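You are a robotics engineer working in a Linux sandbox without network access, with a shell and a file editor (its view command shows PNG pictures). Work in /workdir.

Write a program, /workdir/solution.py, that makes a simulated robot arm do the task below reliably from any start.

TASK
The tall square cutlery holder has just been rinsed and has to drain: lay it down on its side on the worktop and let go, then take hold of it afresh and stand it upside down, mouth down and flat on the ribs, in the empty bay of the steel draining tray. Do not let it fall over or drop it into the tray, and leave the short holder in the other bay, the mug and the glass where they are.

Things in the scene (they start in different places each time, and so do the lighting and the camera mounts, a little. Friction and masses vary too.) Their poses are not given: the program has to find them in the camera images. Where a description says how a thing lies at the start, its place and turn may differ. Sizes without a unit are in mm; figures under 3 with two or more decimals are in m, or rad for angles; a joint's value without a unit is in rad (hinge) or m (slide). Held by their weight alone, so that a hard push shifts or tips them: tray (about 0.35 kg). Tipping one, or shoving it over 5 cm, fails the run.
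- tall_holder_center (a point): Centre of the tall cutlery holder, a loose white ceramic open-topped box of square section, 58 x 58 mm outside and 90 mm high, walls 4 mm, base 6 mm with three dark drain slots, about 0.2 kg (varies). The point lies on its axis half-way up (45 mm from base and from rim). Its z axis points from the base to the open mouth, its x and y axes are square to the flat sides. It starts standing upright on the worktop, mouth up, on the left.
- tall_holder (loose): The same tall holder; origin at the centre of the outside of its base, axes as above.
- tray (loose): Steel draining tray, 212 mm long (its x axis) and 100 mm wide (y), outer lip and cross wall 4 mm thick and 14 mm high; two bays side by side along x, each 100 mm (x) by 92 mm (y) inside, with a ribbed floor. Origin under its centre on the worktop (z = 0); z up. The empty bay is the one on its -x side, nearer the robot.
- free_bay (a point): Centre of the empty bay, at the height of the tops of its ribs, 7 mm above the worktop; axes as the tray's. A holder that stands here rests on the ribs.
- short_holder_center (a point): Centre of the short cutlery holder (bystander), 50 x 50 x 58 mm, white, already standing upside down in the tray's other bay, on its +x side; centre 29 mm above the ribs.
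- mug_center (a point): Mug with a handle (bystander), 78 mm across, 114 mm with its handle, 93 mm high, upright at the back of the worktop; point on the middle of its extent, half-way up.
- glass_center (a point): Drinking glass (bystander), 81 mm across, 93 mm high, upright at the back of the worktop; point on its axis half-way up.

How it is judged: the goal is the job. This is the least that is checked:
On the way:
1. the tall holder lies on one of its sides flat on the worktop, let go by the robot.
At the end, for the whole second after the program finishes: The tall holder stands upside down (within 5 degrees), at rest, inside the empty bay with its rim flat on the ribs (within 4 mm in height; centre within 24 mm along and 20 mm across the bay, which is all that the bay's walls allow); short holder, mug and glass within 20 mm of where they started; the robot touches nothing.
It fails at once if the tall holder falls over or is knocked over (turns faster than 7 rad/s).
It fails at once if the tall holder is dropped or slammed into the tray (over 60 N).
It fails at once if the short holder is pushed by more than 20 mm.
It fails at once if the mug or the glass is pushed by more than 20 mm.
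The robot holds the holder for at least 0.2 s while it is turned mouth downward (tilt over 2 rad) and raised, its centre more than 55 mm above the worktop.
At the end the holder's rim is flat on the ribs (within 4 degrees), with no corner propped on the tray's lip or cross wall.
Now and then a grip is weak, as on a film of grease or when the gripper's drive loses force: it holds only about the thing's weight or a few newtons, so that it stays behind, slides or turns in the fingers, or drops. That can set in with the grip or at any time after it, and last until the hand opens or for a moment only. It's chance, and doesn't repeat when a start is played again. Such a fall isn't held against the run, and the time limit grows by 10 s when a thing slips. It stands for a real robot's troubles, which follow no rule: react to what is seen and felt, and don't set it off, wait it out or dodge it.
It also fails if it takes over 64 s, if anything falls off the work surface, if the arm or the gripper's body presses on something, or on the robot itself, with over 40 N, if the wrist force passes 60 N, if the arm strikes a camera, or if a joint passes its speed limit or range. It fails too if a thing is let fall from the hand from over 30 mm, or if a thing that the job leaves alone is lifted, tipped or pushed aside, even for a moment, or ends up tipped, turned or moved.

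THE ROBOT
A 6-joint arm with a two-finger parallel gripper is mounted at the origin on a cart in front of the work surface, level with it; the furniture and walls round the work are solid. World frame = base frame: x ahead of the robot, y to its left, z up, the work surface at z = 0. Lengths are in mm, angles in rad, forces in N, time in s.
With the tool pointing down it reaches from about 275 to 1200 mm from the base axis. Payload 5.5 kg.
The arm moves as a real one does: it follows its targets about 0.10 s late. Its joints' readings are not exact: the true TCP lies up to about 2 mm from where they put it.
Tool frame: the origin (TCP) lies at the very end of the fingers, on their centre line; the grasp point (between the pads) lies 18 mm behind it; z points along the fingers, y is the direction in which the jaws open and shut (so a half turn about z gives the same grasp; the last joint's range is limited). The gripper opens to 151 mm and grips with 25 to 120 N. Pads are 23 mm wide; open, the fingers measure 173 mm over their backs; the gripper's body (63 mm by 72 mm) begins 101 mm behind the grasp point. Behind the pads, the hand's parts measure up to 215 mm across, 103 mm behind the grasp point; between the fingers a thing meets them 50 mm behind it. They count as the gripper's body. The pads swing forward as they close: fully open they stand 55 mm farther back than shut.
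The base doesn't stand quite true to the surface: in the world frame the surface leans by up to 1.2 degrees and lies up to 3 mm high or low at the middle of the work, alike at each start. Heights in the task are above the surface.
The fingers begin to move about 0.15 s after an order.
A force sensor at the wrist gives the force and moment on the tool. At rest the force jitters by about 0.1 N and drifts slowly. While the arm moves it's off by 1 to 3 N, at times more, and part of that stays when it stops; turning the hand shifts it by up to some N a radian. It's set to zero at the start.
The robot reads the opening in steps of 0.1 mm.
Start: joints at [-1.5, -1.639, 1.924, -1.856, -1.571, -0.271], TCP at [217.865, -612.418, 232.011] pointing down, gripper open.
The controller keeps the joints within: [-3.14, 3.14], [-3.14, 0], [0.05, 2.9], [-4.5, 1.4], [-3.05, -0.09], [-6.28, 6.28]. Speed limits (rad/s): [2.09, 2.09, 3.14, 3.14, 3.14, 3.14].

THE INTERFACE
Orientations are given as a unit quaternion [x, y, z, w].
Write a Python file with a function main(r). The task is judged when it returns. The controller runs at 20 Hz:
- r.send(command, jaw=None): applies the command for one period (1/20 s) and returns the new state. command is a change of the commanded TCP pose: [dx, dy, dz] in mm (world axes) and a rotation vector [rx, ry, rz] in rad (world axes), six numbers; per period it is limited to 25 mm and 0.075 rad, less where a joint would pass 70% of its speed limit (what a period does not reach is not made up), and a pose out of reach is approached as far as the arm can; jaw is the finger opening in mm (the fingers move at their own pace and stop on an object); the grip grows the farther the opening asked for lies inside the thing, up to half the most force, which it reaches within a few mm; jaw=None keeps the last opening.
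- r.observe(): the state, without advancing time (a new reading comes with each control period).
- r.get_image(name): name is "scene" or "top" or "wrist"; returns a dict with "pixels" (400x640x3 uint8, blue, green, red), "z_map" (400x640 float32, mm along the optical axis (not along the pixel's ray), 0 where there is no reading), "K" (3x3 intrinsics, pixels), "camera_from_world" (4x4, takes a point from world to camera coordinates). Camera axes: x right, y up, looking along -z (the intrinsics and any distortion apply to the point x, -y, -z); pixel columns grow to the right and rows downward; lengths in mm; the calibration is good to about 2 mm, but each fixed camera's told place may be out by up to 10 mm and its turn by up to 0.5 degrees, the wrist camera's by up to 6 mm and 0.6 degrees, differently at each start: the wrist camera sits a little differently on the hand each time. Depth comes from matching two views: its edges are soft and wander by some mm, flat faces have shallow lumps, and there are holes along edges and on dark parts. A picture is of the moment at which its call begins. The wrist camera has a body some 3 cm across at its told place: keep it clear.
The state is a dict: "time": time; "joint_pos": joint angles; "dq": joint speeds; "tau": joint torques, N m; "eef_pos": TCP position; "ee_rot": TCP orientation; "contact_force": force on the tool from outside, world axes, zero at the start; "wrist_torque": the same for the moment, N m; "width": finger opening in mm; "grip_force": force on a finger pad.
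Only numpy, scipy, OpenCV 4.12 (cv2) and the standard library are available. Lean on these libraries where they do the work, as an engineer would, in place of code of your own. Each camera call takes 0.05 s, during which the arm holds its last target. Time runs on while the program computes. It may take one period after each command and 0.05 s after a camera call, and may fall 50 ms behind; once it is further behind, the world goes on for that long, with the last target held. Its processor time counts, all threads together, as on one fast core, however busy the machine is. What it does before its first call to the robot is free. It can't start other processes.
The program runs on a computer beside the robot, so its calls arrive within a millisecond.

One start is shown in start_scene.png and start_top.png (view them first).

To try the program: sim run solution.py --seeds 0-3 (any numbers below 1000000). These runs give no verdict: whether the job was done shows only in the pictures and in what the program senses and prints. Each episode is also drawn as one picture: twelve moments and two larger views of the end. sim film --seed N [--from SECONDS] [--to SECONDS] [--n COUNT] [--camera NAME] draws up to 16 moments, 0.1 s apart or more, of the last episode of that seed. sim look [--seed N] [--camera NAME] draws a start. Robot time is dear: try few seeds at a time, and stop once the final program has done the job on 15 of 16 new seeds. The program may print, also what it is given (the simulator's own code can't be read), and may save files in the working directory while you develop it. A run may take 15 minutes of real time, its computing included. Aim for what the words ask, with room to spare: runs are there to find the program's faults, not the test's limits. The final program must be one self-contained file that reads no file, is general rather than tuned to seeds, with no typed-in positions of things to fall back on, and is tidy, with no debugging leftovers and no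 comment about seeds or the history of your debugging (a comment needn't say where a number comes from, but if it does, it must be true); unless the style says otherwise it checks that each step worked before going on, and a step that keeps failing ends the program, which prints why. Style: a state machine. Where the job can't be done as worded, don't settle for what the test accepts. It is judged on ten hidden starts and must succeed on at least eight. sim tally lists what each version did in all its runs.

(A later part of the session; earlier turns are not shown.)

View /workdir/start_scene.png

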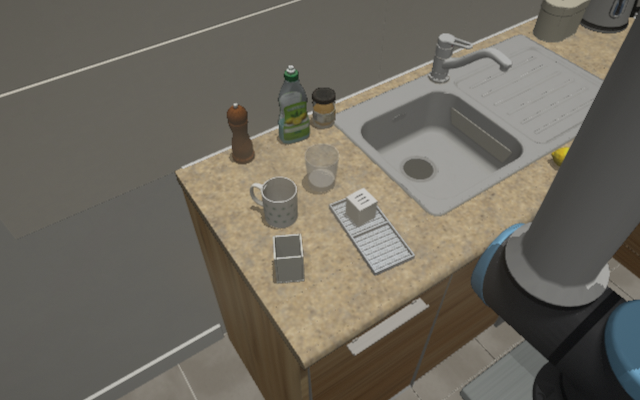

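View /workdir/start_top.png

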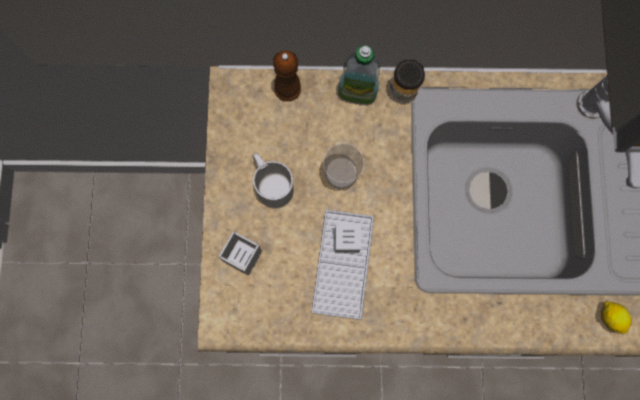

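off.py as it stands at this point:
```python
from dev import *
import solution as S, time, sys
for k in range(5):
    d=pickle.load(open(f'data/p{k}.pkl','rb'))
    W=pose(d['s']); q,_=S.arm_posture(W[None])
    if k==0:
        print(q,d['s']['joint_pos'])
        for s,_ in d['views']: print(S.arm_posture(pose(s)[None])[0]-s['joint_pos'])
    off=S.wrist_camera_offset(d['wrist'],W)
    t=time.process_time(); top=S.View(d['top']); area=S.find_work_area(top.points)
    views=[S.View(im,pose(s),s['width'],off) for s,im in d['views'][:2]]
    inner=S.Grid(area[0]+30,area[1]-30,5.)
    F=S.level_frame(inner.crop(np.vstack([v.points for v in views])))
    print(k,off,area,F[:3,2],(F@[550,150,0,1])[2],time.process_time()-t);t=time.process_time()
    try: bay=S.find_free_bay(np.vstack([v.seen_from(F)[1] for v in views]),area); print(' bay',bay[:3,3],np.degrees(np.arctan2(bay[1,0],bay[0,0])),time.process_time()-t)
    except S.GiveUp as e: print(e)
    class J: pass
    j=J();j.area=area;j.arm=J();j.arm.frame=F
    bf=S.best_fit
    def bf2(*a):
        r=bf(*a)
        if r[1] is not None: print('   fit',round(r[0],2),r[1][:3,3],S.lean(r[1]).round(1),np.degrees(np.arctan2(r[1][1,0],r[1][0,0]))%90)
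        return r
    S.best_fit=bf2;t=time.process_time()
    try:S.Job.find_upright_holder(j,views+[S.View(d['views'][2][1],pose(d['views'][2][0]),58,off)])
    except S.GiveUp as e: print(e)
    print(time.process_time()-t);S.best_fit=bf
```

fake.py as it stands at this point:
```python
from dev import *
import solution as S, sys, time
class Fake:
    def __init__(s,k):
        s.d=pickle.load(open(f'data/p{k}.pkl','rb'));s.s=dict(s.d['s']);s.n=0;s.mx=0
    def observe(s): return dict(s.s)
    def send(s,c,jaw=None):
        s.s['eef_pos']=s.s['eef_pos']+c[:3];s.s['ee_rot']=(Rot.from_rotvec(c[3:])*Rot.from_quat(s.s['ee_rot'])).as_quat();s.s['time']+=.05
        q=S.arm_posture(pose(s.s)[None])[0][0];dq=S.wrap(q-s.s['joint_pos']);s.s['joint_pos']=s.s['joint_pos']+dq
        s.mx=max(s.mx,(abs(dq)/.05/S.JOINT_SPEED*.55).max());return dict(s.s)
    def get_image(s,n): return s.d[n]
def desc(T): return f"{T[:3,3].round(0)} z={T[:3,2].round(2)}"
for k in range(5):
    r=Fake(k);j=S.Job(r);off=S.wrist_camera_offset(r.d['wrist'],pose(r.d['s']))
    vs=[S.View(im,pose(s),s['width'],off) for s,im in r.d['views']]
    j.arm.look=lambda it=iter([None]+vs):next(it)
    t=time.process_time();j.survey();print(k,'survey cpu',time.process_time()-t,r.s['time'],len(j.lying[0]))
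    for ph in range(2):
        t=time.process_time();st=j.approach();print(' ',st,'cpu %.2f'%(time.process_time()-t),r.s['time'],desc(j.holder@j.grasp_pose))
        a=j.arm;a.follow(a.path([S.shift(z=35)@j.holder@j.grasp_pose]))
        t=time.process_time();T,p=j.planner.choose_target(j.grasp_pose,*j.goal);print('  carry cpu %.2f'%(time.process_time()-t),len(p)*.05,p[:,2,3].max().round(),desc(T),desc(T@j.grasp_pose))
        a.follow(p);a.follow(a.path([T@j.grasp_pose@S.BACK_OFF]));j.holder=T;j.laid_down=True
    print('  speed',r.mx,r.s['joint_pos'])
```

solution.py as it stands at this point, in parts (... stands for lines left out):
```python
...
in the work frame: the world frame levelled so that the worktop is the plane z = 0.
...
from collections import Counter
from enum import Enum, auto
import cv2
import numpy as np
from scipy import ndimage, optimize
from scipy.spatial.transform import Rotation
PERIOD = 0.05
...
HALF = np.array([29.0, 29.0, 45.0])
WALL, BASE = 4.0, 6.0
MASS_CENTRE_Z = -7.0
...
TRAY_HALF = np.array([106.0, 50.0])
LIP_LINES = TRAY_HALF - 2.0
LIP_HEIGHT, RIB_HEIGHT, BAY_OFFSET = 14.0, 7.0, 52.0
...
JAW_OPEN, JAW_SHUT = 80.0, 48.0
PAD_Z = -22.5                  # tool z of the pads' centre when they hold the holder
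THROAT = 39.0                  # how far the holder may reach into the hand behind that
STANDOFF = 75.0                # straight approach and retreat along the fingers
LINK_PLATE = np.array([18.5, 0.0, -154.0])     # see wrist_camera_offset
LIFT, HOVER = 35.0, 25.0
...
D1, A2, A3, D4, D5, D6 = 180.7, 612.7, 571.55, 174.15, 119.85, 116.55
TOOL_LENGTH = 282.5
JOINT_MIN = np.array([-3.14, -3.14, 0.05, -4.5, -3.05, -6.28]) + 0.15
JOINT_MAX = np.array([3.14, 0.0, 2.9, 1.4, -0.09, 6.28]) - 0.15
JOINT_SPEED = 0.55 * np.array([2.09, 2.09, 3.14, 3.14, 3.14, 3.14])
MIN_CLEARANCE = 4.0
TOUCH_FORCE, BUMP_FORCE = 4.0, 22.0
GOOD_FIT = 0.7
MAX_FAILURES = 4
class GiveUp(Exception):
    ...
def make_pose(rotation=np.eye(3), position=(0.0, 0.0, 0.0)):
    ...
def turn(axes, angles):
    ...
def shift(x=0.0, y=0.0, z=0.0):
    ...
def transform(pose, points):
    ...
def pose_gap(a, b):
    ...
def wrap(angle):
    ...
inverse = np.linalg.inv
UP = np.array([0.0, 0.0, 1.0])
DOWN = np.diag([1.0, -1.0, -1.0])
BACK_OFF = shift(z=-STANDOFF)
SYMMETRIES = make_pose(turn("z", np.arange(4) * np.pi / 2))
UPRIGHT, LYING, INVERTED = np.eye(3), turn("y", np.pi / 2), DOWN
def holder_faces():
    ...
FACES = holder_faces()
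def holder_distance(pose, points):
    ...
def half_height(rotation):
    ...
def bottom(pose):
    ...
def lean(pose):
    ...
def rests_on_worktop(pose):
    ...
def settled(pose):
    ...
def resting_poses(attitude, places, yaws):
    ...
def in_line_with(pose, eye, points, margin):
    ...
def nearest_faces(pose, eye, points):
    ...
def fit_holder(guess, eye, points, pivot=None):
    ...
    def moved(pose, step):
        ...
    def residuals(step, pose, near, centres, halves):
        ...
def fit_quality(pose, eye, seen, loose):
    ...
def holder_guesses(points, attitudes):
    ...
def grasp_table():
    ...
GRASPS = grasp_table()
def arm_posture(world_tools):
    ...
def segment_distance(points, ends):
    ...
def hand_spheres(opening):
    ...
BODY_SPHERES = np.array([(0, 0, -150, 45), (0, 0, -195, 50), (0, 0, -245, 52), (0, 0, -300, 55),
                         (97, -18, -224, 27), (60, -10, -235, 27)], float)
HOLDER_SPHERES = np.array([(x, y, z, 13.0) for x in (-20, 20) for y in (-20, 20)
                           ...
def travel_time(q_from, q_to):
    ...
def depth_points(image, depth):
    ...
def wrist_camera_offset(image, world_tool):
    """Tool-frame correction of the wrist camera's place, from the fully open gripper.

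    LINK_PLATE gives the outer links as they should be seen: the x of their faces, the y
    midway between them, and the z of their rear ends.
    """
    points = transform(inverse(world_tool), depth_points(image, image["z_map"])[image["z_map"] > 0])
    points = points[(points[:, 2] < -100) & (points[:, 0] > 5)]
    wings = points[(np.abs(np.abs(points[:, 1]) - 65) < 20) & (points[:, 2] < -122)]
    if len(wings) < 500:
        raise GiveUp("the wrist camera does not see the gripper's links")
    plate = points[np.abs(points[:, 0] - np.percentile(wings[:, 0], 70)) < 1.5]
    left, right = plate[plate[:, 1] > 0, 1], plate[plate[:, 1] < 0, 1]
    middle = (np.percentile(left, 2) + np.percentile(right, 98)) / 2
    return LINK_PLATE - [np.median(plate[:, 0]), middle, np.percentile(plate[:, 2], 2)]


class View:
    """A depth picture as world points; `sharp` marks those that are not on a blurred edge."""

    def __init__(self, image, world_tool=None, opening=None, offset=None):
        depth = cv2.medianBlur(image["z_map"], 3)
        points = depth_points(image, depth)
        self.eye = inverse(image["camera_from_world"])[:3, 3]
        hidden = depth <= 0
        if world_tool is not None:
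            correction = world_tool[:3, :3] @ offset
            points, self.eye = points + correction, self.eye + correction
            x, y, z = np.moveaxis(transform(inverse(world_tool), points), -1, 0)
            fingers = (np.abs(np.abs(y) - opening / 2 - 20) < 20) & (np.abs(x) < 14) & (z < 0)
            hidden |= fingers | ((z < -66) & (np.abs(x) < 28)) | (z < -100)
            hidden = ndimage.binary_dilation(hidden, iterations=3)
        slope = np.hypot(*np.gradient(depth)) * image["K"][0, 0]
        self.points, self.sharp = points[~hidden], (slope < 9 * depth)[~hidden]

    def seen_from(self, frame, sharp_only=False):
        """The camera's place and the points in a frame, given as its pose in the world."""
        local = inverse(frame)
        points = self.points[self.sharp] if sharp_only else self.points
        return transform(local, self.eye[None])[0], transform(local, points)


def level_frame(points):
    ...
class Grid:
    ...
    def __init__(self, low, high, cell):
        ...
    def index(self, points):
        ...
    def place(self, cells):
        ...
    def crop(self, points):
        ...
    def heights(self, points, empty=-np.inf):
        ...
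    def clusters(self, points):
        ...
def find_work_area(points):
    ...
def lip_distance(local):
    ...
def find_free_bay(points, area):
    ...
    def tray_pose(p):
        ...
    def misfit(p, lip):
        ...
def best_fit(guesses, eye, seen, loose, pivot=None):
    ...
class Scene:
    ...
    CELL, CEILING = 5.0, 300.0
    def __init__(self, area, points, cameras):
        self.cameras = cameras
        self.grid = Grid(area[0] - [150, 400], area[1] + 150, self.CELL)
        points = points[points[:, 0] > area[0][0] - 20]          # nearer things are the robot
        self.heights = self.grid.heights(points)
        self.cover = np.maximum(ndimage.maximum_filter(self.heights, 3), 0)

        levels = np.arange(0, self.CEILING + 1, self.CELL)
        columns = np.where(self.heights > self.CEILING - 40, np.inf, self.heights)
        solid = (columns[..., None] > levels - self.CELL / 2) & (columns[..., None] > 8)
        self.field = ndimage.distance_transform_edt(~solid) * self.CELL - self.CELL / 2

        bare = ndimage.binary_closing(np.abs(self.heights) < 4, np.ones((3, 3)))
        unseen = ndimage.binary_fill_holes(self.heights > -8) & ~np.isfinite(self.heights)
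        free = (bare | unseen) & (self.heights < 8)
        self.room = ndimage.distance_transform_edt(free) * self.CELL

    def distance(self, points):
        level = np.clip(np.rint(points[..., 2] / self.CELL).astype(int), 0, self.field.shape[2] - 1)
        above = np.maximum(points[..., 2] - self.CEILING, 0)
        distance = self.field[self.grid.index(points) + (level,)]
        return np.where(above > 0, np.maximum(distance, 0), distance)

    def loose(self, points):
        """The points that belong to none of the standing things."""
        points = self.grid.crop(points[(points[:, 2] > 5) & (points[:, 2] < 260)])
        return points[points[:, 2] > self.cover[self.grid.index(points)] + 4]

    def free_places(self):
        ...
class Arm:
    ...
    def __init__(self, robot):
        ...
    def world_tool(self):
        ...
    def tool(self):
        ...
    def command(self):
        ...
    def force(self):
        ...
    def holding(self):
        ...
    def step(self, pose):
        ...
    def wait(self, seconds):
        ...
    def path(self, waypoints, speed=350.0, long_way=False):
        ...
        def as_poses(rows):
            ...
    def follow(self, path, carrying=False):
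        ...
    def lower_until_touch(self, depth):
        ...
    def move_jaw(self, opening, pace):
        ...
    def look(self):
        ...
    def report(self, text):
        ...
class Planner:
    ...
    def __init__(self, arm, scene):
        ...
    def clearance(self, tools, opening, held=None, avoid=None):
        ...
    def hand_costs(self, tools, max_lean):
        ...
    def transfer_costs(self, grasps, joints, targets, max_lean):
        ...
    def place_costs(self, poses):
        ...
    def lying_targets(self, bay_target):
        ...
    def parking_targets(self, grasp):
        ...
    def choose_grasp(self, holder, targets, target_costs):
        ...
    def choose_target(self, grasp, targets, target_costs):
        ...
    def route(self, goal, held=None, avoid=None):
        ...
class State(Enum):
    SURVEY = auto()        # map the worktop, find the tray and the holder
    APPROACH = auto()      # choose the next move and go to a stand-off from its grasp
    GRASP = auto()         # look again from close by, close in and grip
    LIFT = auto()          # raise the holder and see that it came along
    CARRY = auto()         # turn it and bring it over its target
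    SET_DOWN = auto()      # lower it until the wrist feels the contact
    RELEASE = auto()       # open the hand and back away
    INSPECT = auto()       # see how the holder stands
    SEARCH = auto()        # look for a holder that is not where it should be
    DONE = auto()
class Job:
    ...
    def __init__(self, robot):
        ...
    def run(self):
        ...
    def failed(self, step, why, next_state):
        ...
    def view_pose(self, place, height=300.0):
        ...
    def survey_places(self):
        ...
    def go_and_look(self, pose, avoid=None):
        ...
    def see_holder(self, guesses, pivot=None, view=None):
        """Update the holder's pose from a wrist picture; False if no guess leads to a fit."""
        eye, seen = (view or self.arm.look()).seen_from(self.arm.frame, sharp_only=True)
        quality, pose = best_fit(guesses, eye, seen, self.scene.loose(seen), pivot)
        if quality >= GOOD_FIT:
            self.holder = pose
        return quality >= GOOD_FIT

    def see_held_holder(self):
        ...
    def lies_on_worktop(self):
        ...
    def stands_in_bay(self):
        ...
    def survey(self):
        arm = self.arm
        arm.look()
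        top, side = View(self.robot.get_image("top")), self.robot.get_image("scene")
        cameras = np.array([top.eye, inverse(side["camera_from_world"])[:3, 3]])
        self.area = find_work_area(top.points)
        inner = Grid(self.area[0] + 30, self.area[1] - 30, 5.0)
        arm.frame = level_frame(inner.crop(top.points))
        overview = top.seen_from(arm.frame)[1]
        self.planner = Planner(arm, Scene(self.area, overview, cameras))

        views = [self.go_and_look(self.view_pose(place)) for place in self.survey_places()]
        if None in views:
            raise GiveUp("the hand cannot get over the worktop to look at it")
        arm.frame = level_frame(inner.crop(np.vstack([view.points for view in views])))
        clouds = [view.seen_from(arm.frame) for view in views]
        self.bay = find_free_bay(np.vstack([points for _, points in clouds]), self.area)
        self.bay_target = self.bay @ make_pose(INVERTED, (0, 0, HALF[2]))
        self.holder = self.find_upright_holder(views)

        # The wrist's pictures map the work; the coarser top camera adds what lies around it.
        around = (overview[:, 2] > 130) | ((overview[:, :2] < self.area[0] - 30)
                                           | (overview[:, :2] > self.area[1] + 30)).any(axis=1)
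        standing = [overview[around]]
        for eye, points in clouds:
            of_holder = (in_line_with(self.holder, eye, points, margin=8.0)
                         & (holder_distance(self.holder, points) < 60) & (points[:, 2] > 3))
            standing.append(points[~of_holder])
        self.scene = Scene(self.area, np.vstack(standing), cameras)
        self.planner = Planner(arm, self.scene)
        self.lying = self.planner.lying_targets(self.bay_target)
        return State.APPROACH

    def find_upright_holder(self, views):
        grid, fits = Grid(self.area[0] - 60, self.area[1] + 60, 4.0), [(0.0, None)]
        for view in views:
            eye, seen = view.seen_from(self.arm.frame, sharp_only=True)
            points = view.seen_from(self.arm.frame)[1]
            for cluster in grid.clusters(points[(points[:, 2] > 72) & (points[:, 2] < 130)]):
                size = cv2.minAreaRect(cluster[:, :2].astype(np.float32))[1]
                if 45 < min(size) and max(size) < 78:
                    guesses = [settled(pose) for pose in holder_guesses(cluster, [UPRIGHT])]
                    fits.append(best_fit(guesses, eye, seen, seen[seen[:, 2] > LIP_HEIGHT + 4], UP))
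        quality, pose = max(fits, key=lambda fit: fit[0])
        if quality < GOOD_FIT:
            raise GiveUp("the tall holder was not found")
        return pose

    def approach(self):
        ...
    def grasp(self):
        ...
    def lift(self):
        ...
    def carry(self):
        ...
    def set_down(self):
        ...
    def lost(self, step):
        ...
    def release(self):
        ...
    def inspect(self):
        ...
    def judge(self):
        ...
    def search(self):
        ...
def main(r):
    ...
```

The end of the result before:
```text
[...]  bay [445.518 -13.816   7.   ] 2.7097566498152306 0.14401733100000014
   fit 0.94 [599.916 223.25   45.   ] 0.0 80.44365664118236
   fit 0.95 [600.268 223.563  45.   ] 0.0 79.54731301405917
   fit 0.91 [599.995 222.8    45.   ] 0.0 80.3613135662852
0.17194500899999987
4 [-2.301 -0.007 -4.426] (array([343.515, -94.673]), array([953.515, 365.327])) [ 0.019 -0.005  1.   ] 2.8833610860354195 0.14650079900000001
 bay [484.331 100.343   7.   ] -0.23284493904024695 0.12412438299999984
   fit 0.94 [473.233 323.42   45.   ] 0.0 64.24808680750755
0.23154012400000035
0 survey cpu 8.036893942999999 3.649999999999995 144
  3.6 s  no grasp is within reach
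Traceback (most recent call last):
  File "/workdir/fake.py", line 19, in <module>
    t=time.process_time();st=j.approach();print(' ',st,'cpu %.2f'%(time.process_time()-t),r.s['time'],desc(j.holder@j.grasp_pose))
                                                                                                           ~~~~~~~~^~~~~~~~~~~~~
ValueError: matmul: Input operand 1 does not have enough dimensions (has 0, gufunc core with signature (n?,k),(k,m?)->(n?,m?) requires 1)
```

```bash
cd /workdir; cat > f2.py <<'E'
exec(open('fake.py').read().split('for k in range(5)')[0])
import cProfile,pstats
k=0
r=Fake(k);j=S.Job(r);off=S.wrist_camera_offset(r.d['wrist'],pose(r.d['s']))
vs=[S.View(im,pose(s),s['width'],off) for s,im in r.d['views']]
j.arm.look=lambda it=iter([None]+vs):next(it)
cProfile.run('j.survey()','prof');pstats.Stats('prof').sort_stats('cumtime').print_stats(22)
sc=j.scene
h=cv2.applyColorMap(np.clip((np.nan_to_num(sc.heights,neginf=-99)+20)*2,0,255).astype('u1'),cv2.COLORMAP_TURBO)
f=cv2.applyColorMap(np.clip(sc.field[:,:,12]*2,0,255).astype('u1'),cv2.COLORMAP_TURBO)
ro=cv2.applyColorMap(np.clip(sc.room*2,0,255).astype('u1'),cv2.COLORMAP_TURBO)
cv2.imwrite('a.png',cv2.resize(np.hstack([x[::-1,::-1] for x in (h,f,ro)]),None,fx=2.6,fy=2.6,interpolation=0))
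g=(S.SYMMETRIES[:,None]@S.GRASPS)
print(j.planner.hand_costs(j.holder@g,55)[0][:,[0,5,6,7,41,42,43]])
print(j.planner.hand_costs((j.bay_target@S.SYMMETRIES)[:,None]@S.GRASPS,55)[0][:,[17,18,19,24,29,30,31]])
E
OMP_NUM_THREADS=1 OPENBLAS_NUM_THREADS=1 python3 f2.py
```

View /workdir/a.png

```text
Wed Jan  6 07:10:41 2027    prof

         67307 function calls (67176 primitive calls) in 8.008 seconds

   Ordered by: cumulative time
   List reduced from 427 to 22 due to restriction <22>

   ncalls  tottime  percall  cumtime  percall filename:lineno(function)
        1    0.000    0.000    8.008    8.008 {built-in method builtins.exec}
        1    0.000    0.000    8.008    8.008 <string>:1(<module>)
        1    0.026    0.026    8.008    8.008 /workdir/solution.py:846(survey)
        2    0.035    0.018    7.286    3.643 /workdir/solution.py:477(__init__)
      948    2.408    0.003    2.408    0.003 {method 'astype' of 'numpy.ndarray' objects}
        4    0.891    0.223    0.891    0.223 {built-in method scipy.ndimage._nd_image.euclidean_feature_transform}
        7    0.000    0.000    0.240    0.034 /workdir/solution.py:388(heights)
     2097    0.163    0.000    0.163    0.000 {method 'reduce' of 'numpy.ufunc' objects}
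        1    0.008    0.008    0.159    0.159 /workdir/solution.py:879(find_upright_holder)
        1    0.021    0.021    0.157    0.157 /workdir/solution.py:423(find_free_bay)
       11    0.112    0.010    0.150    0.014 /workdir/solution.py:384(crop)
       46    0.092    0.002    0.101    0.002 /workdir/solution.py:377(index)
        2    0.000    0.000    0.099    0.049 /workdir/solution.py:458(best_fit)
        4    0.021    0.005    0.089    0.022 /workdir/solution.py:148(in_line_with)
        2    0.001    0.000    0.079    0.039 /workdir/solution.py:171(fit_holder)
      297    0.074    0.000    0.076    0.000 /workdir/solution.py:73(transform)
        2    0.000    0.000    0.070    0.035 /workdir/solution.py:809(go_and_look)
        1    0.002    0.002    0.067    0.067 /workdir/solution.py:687(lying_targets)


[[  inf 5.786 1.523 2.787   inf   inf   inf]
 [  inf 0.723 2.501   inf   inf   inf 5.346]
 [  inf   inf   inf   inf 2.787 1.523 5.786]
 [  inf 5.346   inf   inf   inf 2.063 0.723]]
[[5.93  1.5   0.723   inf   inf   inf   inf]
 [2.997 1.585 0.866   inf   inf   inf   inf]
 [  inf   inf   inf   inf 0.723 1.5   5.93 ]
 [  inf   inf   inf   inf 0.866 1.585 2.997]]
```

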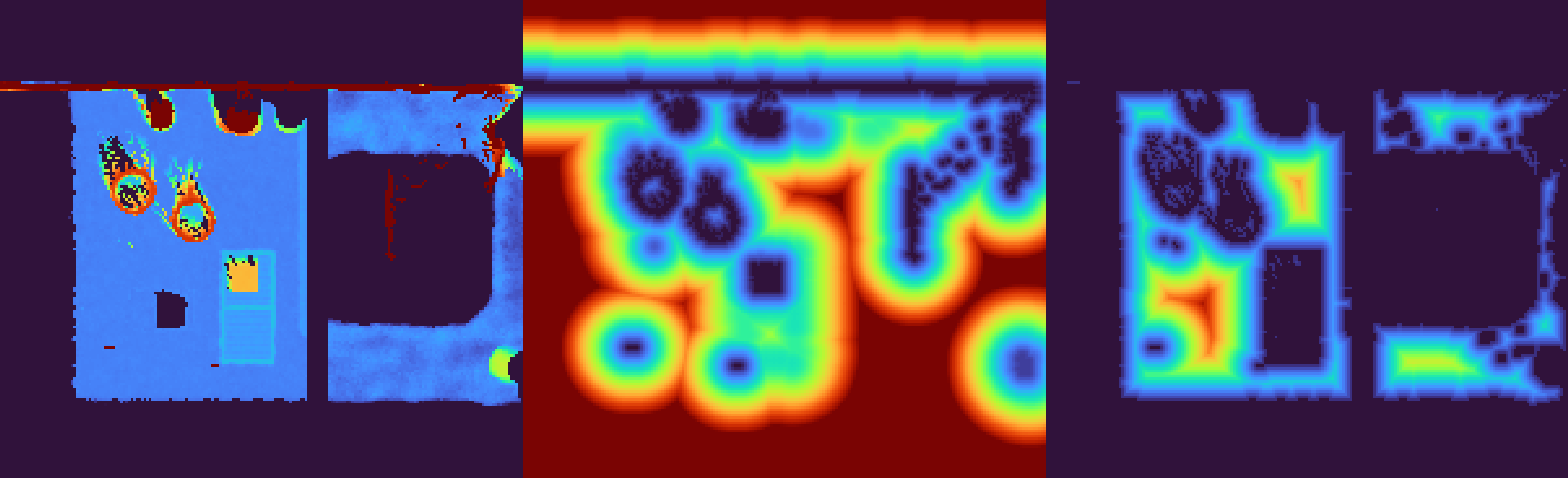

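```bash
cd /workdir; python3 - <<'E'
s=open('solution.py').read()
s=s.replace("(np.abs(x) < 14) & (z < 0)","(np.abs(x) < 20) & (z < 10)")
s=s.replace("hidden = ndimage.binary_dilation(hidden, iterations=3)","hidden = cv2.dilate(hidden.astype(np.uint8), np.ones((7, 7), np.uint8)) > 0")
s=s.replace('''"""A depth picture as world points; `sharp` marks those that are not on a blurred edge."""''','''"""A depth picture as world points, without the hand and the smear along depth edges."""''')
s=s.replace('''        self.points, self.sharp = points[~hidden], (slope < 9 * depth)[~hidden]
''','''        self.points = points[~hidden & (slope < 9 * depth)]
''')
s=s.replace("def seen_from(self, frame, sharp_only=False):","def seen_from(self, frame):")
s=s.replace('''        points = self.points[self.sharp] if sharp_only else self.points
        return transform(local, self.eye[None])[0], transform(local, points)''','''        return transform(local, self.eye[None])[0], transform(local, self.points)''')
s=s.replace(", sharp_only=True","")
s=s.replace('''            points = view.seen_from(self.arm.frame)[1]
            for cluster in grid.clusters(points[(points[:, 2] > 72) & (points[:, 2] < 130)]):''','''            for cluster in grid.clusters(seen[(seen[:, 2] > 72) & (seen[:, 2] < 130)]):''')
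a=s.index("        levels = np.arange(0, self.CEILING");b=s.index("        bare = ")
s=s[:a]+'''        # Things are solid columns; those that reach the ceiling (wall, cupboard) have no top.
        columns = np.where(self.heights > self.CEILING - 40, np.inf, self.heights)
        levels = np.arange(0, self.CEILING + 1, self.CELL, dtype=np.float32)
        squares = np.full((len(levels),) + self.grid.shape, np.inf, np.float32)
        for k, level in enumerate(levels):
            empty = (columns < max(level - self.CELL / 2, 8)).astype(np.uint8)
            sideways = cv2.distanceTransform(empty, cv2.DIST_L2, cv2.DIST_MASK_PRECISE) * self.CELL
            for layer, height in zip(squares[k:], levels[k:]):
                np.minimum(layer, sideways ** 2 + (height - level) ** 2, out=layer)
        self.field = np.sqrt(squares, out=squares)

'''+s[b:]
a=s.index("    def distance(self, points):");b=s.index("    def loose(")
s=s[:a]+'''    def distance(self, points):
        level = np.clip(np.rint(points[..., 2] / self.CELL).astype(int), 0, len(self.field) - 1)
        return self.field[(level,) + self.grid.index(points)] - self.CELL / 2

'''+s[b:]
s=s.replace("overview[:, 2] > 130) | ((overview[:, :2] < self.area[0] - 30)","overview[:, 2] > 130) | ((overview[:, :2] < self.area[0] - 30)")
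open('solution.py','w').write(s)
E
sed -i 's/sc.field\[:,:,12\]/sc.field[12]/' f2.py
export OMP_NUM_THREADS=1 OPENBLAS_NUM_THREADS=1; python3 f2.py | head -24; python3 fake.py; python3 off.py | grep -v '^\['; wc solution.py
```

View /workdir/a.png

```text
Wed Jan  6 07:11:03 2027    prof

         63732 function calls (63600 primitive calls) in 1.506 seconds

   Ordered by: cumulative time
   List reduced from 428 to 22 due to restriction <22>

   ncalls  tottime  percall  cumtime  percall filename:lineno(function)
        1    0.000    0.000    1.506    1.506 {built-in method builtins.exec}
        1    0.000    0.000    1.506    1.506 <string>:1(<module>)
        1    0.025    0.025    1.506    1.506 /workdir/solution.py:849(survey)
        2    0.232    0.116    0.548    0.274 /workdir/solution.py:476(__init__)
        7    0.000    0.000    0.204    0.029 /workdir/solution.py:387(heights)
        1    0.027    0.027    0.156    0.156 /workdir/solution.py:422(find_free_bay)
     2031    0.134    0.000    0.134    0.000 {method 'reduce' of 'numpy.ufunc' objects}
       11    0.088    0.008    0.123    0.011 /workdir/solution.py:383(crop)
        1    0.008    0.008    0.116    0.116 /workdir/solution.py:882(find_upright_holder)
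        4    0.051    0.013    0.112    0.028 /workdir/solution.py:148(in_line_with)
        1    0.006    0.006    0.110    0.110 /workdir/solution.py:690(lying_targets)
       46    0.082    0.002    0.095    0.002 /workdir/solution.py:376(index)
        2    0.000    0.000    0.089    0.044 /workdir/solution.py:457(best_fit)
      265    0.082    0.000    0.084    0.000 /workdir/solution.py:73(transform)
0 survey cpu 1.3151383719999998 3.649999999999995 178
  3.6 s  no grasp is within reach
0 [ 1.605 -2.325  1.984] (array([356.536, -91.261]), array([966.536, 358.739])) [ 0.013 -0.004  1.   ] 2.7305710436729766 0.16468450200000007
 bay [480.219  35.985   7.   ] -0.25384881603195547 0.129149988
   fit 0.94 [524.856 181.681  45.   ] 0.0 0.19347981027240793
   fit 0.95 [525.254 181.068  45.   ] 0.0 89.94518551499907
   fit 0.91 [524.293 180.914  45.   ] 0.0 0.8377002661838308
0.162851705
1 [0.57  3.937 1.584] (array([341.476, -88.133]), array([951.476, 381.867])) [ 0.019 -0.005  1.   ] 3.6338224447750758 0.14497574300000005
 bay [547.026  48.514   7.   ] 15.54590117731017 0.15108659800000002
   fit 0.93 [591.685 249.366  45.   ] 0.0 18.954963095671033
   fit 0.94 [592.36  249.104  45.   ] 0.0 18.983544173733208
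   fit 0.35 [782.441 136.627  45.   ] 0.0 74.61893106141017
0.1502069960000001
2 [ 3.487 -0.775 -0.392] (array([351.575, -94.994]), array([971.575, 365.006])) [ 0.027 -0.003  1.   ] 0.9234729605267571 0.16102825900000006
 bay [505.751  13.183   7.   ] -2.385472440811018 0.13538920599999993
   fit 0.34 [727.177 140.792  45.   ] 0.0 41.15920672470524
   fit 0.94 [418.221 146.378  45.   ] 0.0 6.3963103089849085
   fit 0.94 [419.17  145.893  45.   ] 0.0 6.242786049592837
0.17515463900000006
3 [-2.121 -0.426  2.682] (array([ 343.305, -106.274]), array([963.305, 353.726])) [ 0.017 -0.005  1.   ] 3.0769162444094302 0.2347832310000002
 bay [445.511 -13.82    7.   ] 2.711461734465227 0.1540133349999997
   fit 0.93 [599.953 223.22   45.   ] 0.0 80.44629584156291
   fit 0.95 [600.25  223.441  45.   ] 0.0 79.44376675936593
0.12737954500000015
4 [-2.301 -0.007 -4.426] (array([343.515, -94.673]), array([953.515, 365.327])) [ 0.019 -0.005  1.   ] 2.8808802497992048 0.1639848500000003
 bay [484.337 100.354   7.   ] -0.20778001467516777 0.13363244100000005
   fit 0.94 [473.287 323.351  45.   ] 0.0 64.13735432693633
0.10201989199999995
 1029  5499 48100 solution.py
Traceback (most recent call last):
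  File "/workdir/fake.py", line 19, in <module>
    t=time.process_time();st=j.approach();print(' ',st,'cpu %.2f'%(time.process_time()-t),r.s['time'],desc(j.holder@j.grasp_pose))
                                                                                                           ~~~~~~~~^~~~~~~~~~~~~
ValueError: matmul: Input operand 1 does not have enough dimensions (has 0, gufunc core with signature (n?,k),(k,m?)->(n?,m?) requires 1)
```

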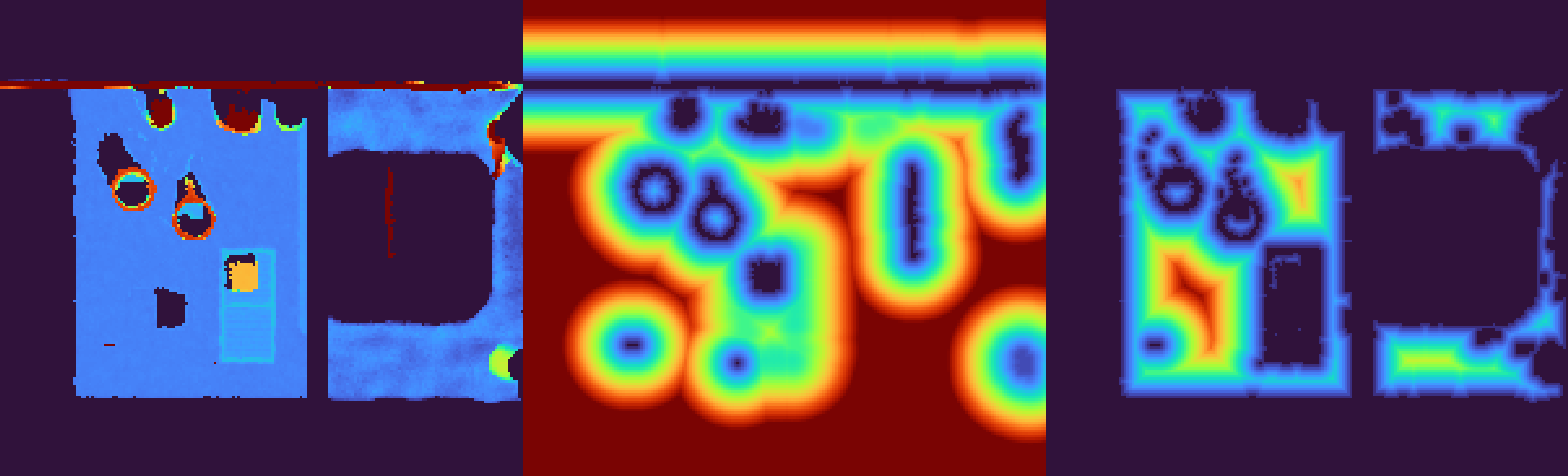

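```bash
cd /workdir; python3 - <<'E'
s=open('solution.py').read()
s=s.replace("standing.append(points[~of_holder])","standing.append(points[~of_holder & (points[:, 2] < 150)])")
open('solution.py','w').write(s)
E
grep -c '^$' solution.py; grep -n '^def \|^class ' solution.py | awk -F'[ (:]' '{print $3}' | sort | uniq -d
cat >> f2.py <<'E'
print(len(j.lying[0]))
for k in (5,6,7,41,42,43):
  print(k,np.isfinite(j.planner.transfer_costs(S.GRASPS[k:k+1],r.s['joint_pos'],j.lying[0],55)).sum())
P=j.planner
for s_,k in ((0,6),(1,6),(2,42)):
    goal=j.holder@g[s_,k]@S.BACK_OFF
    p=j.arm.path([goal]);gaps,q=P.clearance(p,80,None,j.holder);print(gaps.round(),q[-1])
E
export OMP_NUM_THREADS=1 OPENBLAS_NUM_THREADS=1; python3 f2.py | tail -32
```

```text
182
       46    0.089    0.002    0.102    0.002 /workdir/solution.py:376(index)
        2    0.000    0.000    0.089    0.044 /workdir/solution.py:457(best_fit)
       18    0.005    0.000    0.088    0.005 /workdir/solution.py:636(clearance)
      265    0.085    0.000    0.086    0.000 /workdir/solution.py:73(transform)
       16    0.003    0.000    0.084    0.005 /workdir/solution.py:666(hand_costs)
        2    0.000    0.000    0.073    0.036 /workdir/solution.py:812(go_and_look)
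        2    0.001    0.000    0.069    0.034 /workdir/solution.py:171(fit_holder)


[[0.    0.723 1.5   2.893 3.988 1.5   0.723]
 [0.    0.723 2.807   inf   inf   inf 0.723]
 [0.    0.723 1.5   2.779 2.893 1.5   0.723]
 [0.    0.723   inf   inf   inf 2.807 0.723]]
[[5.93  1.5   0.723 0.068   inf   inf   inf]
 [2.997 1.66  0.941 0.555 0.941 1.666 3.287]
 [  inf   inf   inf 0.068 0.723 1.5   5.93 ]
 [3.471 1.666 0.941 0.555 0.941 1.66  2.997]]
420
5 214
6 260
7 309
41 309
42 233
43 178
[ 89.  90.  90.  92.  94.  97. 101. 104. 107. 111. 106.  89.  73.  57.  44.  36.  31.  29.  28.  27.  27.] [-0.586 -1.627  2.289 -1.716 -0.944  0.82 ]
[ 89.  89.  90.  90.  92.  93.  95.  96.  98.  99. 100. 101. 102. 103. 103. 104. 104. 104. 103.  97.  89.  81.  73.  66.  58.  51.  44.  38.  33.
  31.  25.  19.  19.  19.  19.  19.] [ 0.006 -1.124  1.612 -1.26  -1.563  0.002]
[89. 89. 89. 88. 88. 87. 86. 85. 84. 83. 82. 81. 80. 80. 79. 79. 78. 78. 78. 78. 78. 79. 80. 80. 82. 83. 85. 87. 89. 91. 94. 96. 99. 96. 92. 88. 84.
 80. 77. 73. 70. 67. 63. 60. 57. 53. 50. 47. 43. 40. 36. 33. 30. 28. 27. 27. 28. 28. 27. 27. 27.] [-0.586 -1.627  2.289 -1.716 -0.944 -2.321]
```

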